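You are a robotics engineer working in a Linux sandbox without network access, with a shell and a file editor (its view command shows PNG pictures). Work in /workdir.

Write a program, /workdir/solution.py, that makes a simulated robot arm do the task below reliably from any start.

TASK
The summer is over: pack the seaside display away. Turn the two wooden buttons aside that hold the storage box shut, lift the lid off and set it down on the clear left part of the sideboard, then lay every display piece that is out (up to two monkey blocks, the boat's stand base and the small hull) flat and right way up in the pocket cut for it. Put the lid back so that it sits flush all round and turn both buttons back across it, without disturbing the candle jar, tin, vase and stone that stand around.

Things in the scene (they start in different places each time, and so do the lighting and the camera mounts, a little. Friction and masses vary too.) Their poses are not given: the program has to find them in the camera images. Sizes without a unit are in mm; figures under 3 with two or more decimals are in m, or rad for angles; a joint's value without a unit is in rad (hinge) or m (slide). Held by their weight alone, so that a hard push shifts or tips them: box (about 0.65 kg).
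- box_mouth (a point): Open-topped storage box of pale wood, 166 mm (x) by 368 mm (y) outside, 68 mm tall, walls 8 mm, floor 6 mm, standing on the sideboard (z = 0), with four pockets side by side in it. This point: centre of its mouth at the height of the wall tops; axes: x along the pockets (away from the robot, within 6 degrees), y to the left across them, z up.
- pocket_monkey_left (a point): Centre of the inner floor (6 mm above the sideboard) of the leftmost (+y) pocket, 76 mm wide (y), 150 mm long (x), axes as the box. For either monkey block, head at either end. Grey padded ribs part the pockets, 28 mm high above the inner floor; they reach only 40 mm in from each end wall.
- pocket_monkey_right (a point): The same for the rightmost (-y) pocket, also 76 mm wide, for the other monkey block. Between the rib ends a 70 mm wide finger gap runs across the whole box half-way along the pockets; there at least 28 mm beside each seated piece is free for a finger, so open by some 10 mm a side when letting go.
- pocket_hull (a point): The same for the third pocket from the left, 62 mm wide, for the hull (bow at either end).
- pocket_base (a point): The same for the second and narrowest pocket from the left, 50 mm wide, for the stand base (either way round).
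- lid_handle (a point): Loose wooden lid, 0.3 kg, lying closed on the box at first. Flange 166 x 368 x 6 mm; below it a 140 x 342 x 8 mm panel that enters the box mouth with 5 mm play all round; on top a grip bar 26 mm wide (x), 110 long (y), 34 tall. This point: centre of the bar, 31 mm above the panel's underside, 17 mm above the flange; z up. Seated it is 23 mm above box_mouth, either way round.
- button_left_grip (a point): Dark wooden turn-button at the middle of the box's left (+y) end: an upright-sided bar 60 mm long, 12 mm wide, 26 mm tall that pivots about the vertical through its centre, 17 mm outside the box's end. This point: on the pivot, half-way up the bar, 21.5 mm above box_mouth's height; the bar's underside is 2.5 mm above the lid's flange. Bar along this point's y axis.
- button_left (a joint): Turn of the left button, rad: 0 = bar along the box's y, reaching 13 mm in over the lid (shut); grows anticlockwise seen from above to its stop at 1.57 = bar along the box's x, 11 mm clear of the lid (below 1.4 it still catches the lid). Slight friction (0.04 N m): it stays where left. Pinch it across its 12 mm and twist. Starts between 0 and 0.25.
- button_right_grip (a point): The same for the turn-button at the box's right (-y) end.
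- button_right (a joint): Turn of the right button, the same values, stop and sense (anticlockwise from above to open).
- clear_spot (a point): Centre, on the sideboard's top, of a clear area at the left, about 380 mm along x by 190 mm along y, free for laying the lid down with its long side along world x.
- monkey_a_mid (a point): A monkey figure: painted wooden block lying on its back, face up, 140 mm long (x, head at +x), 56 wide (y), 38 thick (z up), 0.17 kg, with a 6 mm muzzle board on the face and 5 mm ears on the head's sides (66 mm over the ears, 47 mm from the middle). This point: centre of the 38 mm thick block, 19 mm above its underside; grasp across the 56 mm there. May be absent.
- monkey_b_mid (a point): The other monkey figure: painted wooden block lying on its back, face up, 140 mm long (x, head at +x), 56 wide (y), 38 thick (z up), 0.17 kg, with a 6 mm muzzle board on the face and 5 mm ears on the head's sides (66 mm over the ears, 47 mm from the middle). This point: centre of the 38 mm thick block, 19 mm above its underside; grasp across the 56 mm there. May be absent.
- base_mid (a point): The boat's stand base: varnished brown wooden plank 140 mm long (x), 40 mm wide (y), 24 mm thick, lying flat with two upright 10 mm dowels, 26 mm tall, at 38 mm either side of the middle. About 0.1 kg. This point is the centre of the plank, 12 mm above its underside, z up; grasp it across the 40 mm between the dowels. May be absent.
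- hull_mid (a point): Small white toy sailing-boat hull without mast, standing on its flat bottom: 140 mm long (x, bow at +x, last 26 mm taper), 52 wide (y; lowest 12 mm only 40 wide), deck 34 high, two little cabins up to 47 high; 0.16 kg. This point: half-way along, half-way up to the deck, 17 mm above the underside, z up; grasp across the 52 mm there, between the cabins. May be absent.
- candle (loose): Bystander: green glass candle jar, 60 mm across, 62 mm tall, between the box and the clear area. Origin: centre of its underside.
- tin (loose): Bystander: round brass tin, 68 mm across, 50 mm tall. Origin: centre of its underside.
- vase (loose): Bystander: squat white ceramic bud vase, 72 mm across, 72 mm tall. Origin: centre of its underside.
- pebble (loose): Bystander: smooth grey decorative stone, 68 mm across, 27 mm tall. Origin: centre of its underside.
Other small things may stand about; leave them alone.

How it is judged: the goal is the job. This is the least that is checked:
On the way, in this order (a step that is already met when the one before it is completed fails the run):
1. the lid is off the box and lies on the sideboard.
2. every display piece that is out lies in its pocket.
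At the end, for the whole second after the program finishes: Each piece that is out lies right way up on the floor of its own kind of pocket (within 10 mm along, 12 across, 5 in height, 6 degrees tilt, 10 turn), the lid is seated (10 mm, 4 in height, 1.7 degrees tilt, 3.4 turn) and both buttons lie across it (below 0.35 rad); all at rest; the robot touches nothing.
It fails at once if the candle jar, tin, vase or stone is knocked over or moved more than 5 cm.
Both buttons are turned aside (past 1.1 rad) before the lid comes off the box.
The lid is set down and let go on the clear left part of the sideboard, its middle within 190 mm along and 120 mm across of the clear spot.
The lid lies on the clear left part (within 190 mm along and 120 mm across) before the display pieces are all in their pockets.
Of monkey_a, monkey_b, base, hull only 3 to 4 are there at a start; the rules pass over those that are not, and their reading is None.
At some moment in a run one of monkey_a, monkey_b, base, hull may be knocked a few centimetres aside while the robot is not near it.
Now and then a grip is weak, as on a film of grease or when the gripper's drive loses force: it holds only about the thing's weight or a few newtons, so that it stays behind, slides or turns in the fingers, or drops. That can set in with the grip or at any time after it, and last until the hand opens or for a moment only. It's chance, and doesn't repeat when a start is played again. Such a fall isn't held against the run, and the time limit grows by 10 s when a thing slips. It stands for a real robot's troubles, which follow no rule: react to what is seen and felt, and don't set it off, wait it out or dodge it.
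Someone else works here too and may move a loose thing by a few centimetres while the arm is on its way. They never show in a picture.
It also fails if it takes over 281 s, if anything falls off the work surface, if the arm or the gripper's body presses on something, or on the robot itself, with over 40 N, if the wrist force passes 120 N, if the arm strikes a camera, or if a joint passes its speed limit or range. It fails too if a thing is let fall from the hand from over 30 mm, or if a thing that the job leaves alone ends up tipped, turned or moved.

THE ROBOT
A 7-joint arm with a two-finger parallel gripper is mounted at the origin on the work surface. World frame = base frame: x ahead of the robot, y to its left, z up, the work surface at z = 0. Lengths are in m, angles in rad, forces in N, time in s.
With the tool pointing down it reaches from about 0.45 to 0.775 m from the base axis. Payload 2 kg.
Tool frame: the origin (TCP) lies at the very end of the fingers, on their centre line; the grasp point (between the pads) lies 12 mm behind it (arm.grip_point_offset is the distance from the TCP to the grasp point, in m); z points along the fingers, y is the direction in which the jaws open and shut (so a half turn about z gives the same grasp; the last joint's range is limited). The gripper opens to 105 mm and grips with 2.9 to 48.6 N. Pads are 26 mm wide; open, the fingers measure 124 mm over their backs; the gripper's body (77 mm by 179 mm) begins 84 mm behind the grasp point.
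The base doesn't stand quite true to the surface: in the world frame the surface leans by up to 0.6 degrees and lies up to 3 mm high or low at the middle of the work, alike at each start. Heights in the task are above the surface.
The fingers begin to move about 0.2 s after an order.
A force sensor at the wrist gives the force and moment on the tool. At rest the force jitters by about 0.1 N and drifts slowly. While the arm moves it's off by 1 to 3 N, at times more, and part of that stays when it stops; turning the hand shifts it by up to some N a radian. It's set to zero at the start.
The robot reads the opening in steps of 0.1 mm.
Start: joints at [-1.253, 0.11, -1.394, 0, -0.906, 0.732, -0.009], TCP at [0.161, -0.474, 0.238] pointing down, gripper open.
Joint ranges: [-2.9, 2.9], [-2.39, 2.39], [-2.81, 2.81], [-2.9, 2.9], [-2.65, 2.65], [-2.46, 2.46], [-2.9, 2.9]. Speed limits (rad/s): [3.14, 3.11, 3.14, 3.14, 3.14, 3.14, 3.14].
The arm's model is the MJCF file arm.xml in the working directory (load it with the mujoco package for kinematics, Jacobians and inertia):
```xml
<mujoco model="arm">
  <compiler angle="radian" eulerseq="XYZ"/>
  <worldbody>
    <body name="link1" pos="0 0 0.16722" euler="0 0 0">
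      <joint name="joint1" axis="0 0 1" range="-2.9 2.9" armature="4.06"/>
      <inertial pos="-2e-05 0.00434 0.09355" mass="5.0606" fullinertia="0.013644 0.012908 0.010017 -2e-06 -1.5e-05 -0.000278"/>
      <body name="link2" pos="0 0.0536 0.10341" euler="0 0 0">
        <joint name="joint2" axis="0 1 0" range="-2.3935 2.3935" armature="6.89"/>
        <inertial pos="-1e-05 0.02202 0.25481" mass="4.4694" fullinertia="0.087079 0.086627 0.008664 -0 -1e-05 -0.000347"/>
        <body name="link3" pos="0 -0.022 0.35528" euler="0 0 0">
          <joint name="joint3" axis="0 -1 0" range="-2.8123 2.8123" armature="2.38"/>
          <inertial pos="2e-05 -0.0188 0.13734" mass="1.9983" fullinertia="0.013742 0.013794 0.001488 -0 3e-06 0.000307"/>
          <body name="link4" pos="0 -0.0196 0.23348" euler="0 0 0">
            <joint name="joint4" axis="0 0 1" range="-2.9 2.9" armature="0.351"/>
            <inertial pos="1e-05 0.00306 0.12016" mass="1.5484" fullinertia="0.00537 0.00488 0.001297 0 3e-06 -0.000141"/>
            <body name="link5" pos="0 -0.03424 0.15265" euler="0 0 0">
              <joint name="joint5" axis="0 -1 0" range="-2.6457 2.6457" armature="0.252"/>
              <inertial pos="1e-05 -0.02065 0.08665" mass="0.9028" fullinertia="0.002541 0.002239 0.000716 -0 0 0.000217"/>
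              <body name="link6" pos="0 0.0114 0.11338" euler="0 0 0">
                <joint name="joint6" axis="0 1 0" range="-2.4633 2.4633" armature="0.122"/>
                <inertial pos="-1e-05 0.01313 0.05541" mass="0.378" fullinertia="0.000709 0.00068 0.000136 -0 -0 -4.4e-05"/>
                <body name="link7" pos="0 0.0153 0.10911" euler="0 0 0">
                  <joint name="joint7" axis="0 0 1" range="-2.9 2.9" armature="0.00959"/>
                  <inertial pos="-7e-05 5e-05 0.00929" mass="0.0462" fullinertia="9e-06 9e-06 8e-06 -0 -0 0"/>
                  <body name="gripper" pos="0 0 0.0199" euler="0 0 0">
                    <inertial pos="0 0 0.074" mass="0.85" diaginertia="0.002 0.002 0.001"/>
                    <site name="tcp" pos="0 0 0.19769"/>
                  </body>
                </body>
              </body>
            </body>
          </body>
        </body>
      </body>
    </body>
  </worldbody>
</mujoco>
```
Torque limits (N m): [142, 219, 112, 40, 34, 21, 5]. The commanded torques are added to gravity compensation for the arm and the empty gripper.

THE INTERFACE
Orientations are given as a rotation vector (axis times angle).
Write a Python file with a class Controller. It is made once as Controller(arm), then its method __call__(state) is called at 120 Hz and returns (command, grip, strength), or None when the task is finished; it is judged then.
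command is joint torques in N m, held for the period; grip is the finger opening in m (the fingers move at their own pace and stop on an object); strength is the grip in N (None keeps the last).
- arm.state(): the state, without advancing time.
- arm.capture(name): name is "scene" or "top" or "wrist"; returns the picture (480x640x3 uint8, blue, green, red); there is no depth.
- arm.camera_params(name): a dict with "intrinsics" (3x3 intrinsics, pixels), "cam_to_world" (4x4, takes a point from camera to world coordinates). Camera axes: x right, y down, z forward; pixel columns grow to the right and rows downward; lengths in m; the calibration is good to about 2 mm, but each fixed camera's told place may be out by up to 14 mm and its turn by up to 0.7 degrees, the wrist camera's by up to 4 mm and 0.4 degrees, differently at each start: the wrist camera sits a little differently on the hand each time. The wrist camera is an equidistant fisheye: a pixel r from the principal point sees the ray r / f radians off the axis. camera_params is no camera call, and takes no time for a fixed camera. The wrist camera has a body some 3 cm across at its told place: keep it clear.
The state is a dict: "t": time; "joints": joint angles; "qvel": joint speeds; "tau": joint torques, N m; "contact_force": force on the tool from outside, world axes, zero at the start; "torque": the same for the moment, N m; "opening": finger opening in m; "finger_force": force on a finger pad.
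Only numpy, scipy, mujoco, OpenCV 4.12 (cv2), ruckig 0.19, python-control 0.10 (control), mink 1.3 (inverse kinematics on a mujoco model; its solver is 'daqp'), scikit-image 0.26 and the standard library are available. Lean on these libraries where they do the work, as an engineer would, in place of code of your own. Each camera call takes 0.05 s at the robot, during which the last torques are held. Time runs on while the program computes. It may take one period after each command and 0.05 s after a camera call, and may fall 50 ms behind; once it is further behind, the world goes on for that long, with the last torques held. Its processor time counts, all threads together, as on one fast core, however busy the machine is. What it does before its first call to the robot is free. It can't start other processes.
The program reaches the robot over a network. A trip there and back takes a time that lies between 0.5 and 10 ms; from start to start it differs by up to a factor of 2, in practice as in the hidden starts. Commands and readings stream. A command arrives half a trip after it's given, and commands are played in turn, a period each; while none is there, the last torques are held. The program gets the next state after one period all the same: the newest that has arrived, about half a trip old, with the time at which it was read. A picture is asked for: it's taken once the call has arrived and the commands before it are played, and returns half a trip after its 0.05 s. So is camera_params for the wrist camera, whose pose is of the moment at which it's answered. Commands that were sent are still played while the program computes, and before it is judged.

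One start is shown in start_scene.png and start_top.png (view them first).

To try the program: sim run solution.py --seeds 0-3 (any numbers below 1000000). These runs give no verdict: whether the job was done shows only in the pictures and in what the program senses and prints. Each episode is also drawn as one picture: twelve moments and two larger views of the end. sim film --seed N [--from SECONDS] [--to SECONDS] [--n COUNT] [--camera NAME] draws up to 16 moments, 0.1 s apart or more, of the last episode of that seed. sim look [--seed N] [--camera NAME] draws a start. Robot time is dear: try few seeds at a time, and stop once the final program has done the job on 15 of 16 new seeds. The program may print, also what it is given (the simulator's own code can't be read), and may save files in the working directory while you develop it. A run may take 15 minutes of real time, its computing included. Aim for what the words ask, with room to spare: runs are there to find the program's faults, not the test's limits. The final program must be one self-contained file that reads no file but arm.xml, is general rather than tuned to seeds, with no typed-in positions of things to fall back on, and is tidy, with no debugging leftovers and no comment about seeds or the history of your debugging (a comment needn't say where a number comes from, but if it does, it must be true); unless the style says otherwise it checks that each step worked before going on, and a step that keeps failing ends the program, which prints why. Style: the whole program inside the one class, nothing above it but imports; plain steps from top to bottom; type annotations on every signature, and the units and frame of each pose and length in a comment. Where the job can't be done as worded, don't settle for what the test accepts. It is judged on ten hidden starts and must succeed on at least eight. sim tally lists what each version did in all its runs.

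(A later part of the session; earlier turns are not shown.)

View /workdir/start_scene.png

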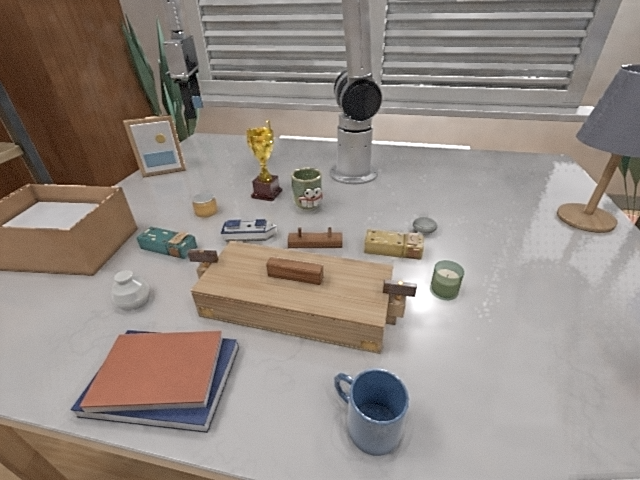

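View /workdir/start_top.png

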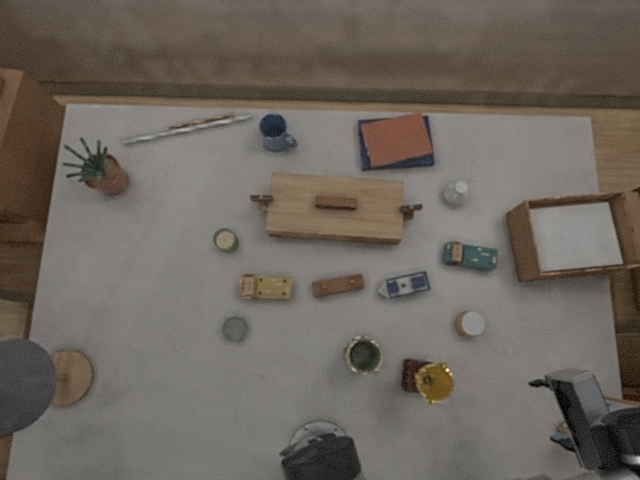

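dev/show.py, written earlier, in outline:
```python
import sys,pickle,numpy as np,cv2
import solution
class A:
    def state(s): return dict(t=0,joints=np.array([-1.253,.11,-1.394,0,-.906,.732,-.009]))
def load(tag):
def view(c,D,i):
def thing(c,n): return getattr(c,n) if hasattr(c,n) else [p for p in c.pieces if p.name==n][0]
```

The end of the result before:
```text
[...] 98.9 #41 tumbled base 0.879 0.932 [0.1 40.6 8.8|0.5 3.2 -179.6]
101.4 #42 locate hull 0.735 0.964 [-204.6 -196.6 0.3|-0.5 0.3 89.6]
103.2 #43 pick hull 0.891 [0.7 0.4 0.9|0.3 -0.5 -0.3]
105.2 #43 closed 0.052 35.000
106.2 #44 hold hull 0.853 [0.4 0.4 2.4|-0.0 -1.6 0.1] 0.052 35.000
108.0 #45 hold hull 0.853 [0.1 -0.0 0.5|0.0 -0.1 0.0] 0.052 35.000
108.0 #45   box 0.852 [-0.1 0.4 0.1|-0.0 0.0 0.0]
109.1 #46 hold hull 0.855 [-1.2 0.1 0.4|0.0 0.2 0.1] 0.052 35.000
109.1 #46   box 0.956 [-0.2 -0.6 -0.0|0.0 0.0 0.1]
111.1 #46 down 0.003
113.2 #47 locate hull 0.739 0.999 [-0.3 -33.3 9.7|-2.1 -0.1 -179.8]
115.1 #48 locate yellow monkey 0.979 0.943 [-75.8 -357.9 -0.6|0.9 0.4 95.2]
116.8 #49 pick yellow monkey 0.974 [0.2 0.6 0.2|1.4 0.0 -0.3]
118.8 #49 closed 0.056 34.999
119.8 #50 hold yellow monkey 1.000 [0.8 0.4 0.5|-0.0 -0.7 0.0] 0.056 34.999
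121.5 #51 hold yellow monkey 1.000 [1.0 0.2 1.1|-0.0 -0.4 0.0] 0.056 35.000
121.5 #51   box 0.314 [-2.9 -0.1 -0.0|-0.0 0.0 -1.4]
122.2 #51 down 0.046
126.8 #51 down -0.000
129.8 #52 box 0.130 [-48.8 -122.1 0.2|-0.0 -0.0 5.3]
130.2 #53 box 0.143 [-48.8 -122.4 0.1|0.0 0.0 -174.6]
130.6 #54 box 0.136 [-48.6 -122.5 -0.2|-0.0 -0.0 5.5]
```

```bash
cd /workdir; python dev/show.py 949_979 8,18-21,23,25,28,30,33-37,42-44,47-53 1; sim film --seed 0 --from 120.5 --to 124 --n 9 --camera scene
```

View /workdir/m.png

```text
picture: /workdir/pics/part_0_0.png
```

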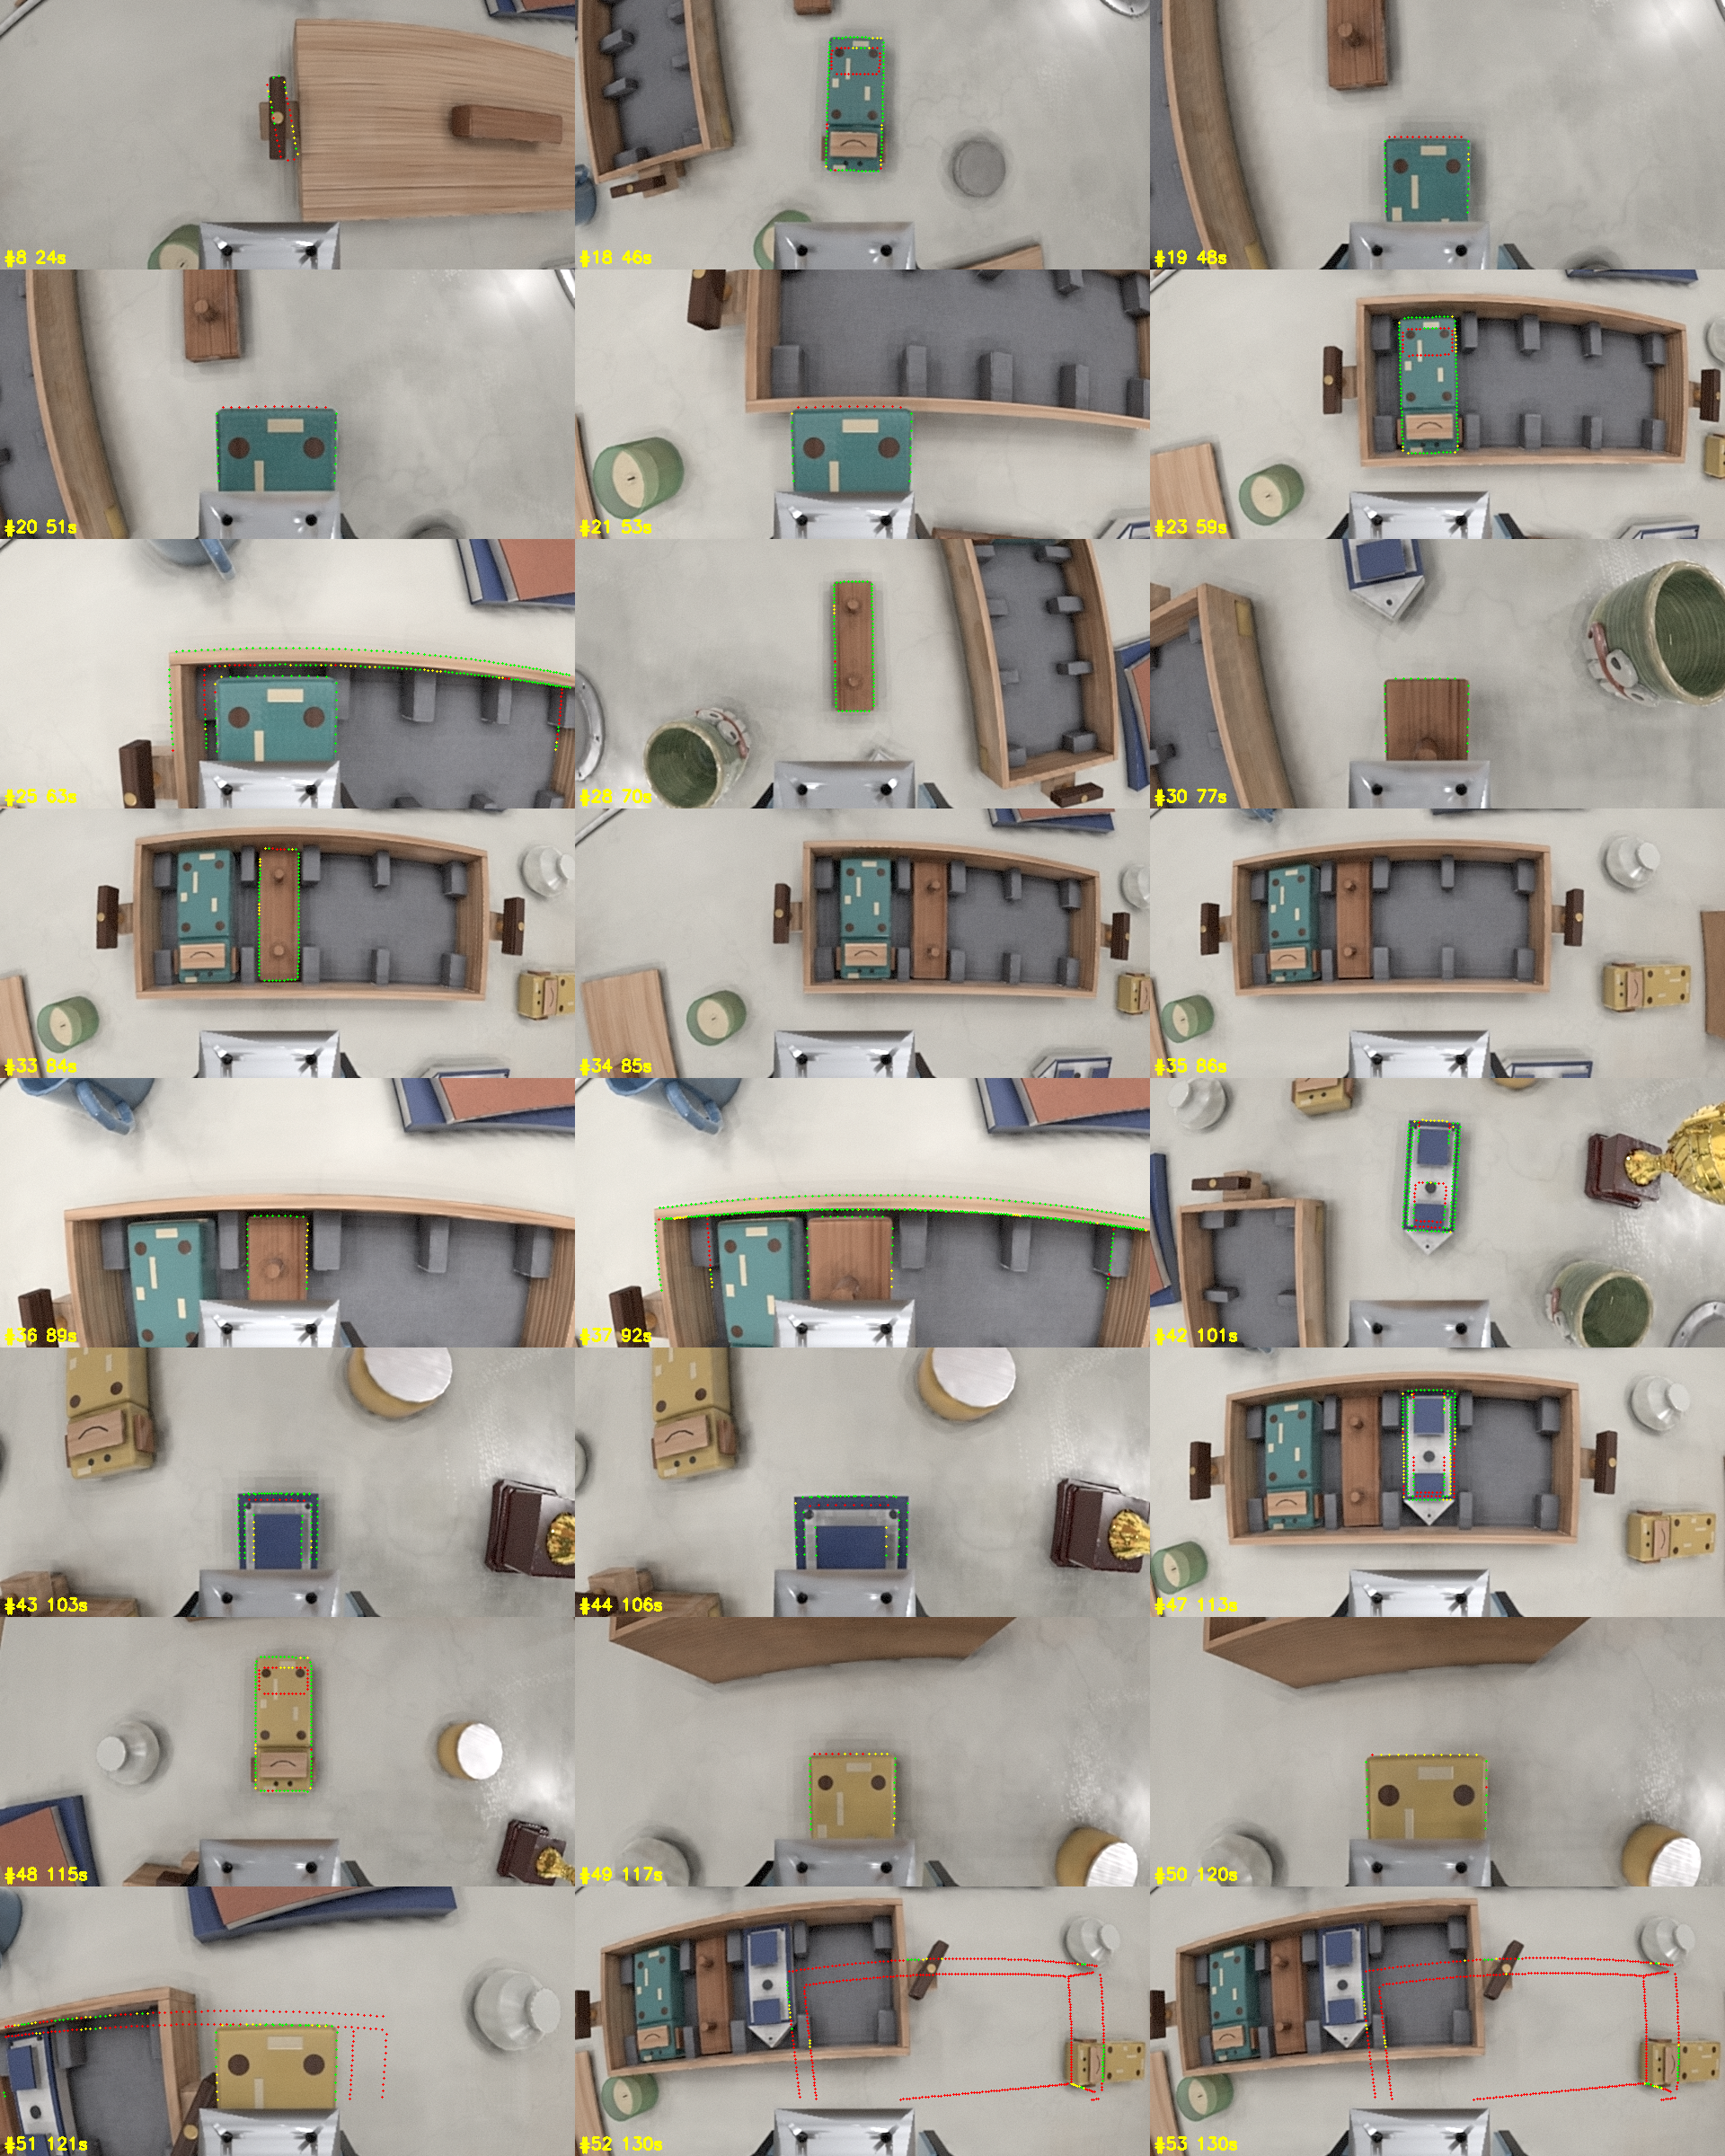

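```bash
cd /workdir; cat > dev/f.py <<'E'
import sys,pickle,numpy as np
import matplotlib; matplotlib.use('Agg'); import matplotlib.pyplot as plt
D=pickle.load(open(f'data/r_{sys.argv[1]}.pkl','rb')); L=D['log']
if len(sys.argv)>2: L=L[(L[:,0]>float(sys.argv[2]))&(L[:,0]<float(sys.argv[3]))]
fig,ax=plt.subplots(4,1,figsize=(20,12),sharex=True); t=L[:,0]
ax[0].plot(t,L[:,15:18]); ax[0].set_ylim(-12,25); ax[1].plot(t,L[:,18:21]); ax[1].set_ylim(-1,1); ax[2].plot(t,L[:,21]*1e3,t,L[:,22],t,L[:,23]*1e3); ax[3].plot(t,L[:,24:27])
for a in ax: a.grid()
plt.tight_layout(); plt.savefig('m2.png',dpi=85)
E
python dev/f.py 949_979; cat > dev/t4.py <<'E'
import sys; sys.path.insert(0,'dev')
from show import *
np.set_printoptions(precision=2,suppress=True,linewidth=170)
D,c=load('949_979'); view(c,D,0)
for n,idx in (('teal monkey',(18,19)),('yellow monkey',(48,49)),('base',(28,29)),('hull',(42,43)),('lid',(13,14)),('lid',(17,))):
    th=thing(c,n); V=[view(c,D,i) for i in idx]; c.box.pose=D['shots'][idx[0]]['box']
    P=max([f for f in D['fits'] if f[1]==[idx[0]] and f[0][0]==n],key=lambda f:f[4])[3]; P=c.levelled(th,P)
    P=c.fit(th,V[:1],P,c.FLAT)[0]; print(n)
    for v in V:
        R=np.linalg.inv(v.pose)@P; m=c.match_edges(th,v,R,4)
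        r=c.rays(v,m.pixels)@P[:3,:3]; e=(np.linalg.inv(P)@v.pose)[:3,3]; X=e+r*((m.points[:,2]-e[2])/r[:,2])[:,None]
        o=[]
        for ax in (0,1):
            for val in np.unique(th.blocks[:,ax]):
                k=(abs(m.points[:,ax]-val)<1e-6)&(abs(m.across@(np.array([0,1.]) if (ax==0)^(n=='lid' and v is V[0]) else np.array([1.,0])))>.8)
                if k.sum()>3: o.append('%s%.1f:%.1f'%('xy'[ax],val*1e3,np.median(X[k,ax])*1e3))
        print('   ',*o)
E
python dev/t4.py
```

View /workdir/m2.png

```text
teal monkey
    x-70.0:-69.1 x30.0:29.9 x56.0:55.9 x70.0:69.7 y-28.0:-27.7 y-24.0:-23.7 y24.0:23.4 y28.0:27.7
    x-70.0:-68.6 y-28.0:-27.0 y28.0:27.9
yellow monkey
    x-70.0:-69.6 x30.0:30.2 x56.0:55.2 x70.0:69.8 y-28.0:-28.1 y-24.0:-23.9 y24.0:25.2 y28.0:28.2
    x-70.0:-68.9 y-28.0:-27.5 y28.0:28.8
base
    x-70.0:-69.7 x70.0:69.7 y-20.0:-19.8 y20.0:19.8
    x-70.0:-69.1 y-20.0:-19.7 y20.0:20.1
hull
    x-70.0:-70.4 x-66.0:-65.3 x-60.0:-61.9 x17.0:17.1 x43.0:43.5 x44.0:43.8 y-26.0:-26.0 y-22.0:-22.1 y-15.0:-14.7 y15.0:14.6 y22.0:22.2 y26.0:25.8
    x-70.0:-69.7 x-66.0:-64.4 y-26.0:-25.5 y-22.0:-21.6 y-15.0:-14.3 y15.0:15.1 y22.0:22.7 y26.0:26.5
lid
    x-184.0:-184.0 x-55.0:-55.1 x55.0:55.0 x184.0:183.9 y-83.0:-83.1 y-13.0:-13.0 y13.0:12.6 y83.0:83.2
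    x55.0:54.2 y-83.0:-83.6 y-13.0:-12.9 y13.0:12.4 y83.0:82.3
lid
    x-184.0:-184.8 x-55.0:-54.5 x55.0:55.1 x184.0:184.7 y-83.0:-83.3 y-13.0:-12.9 y13.0:13.1 y83.0:83.2
```

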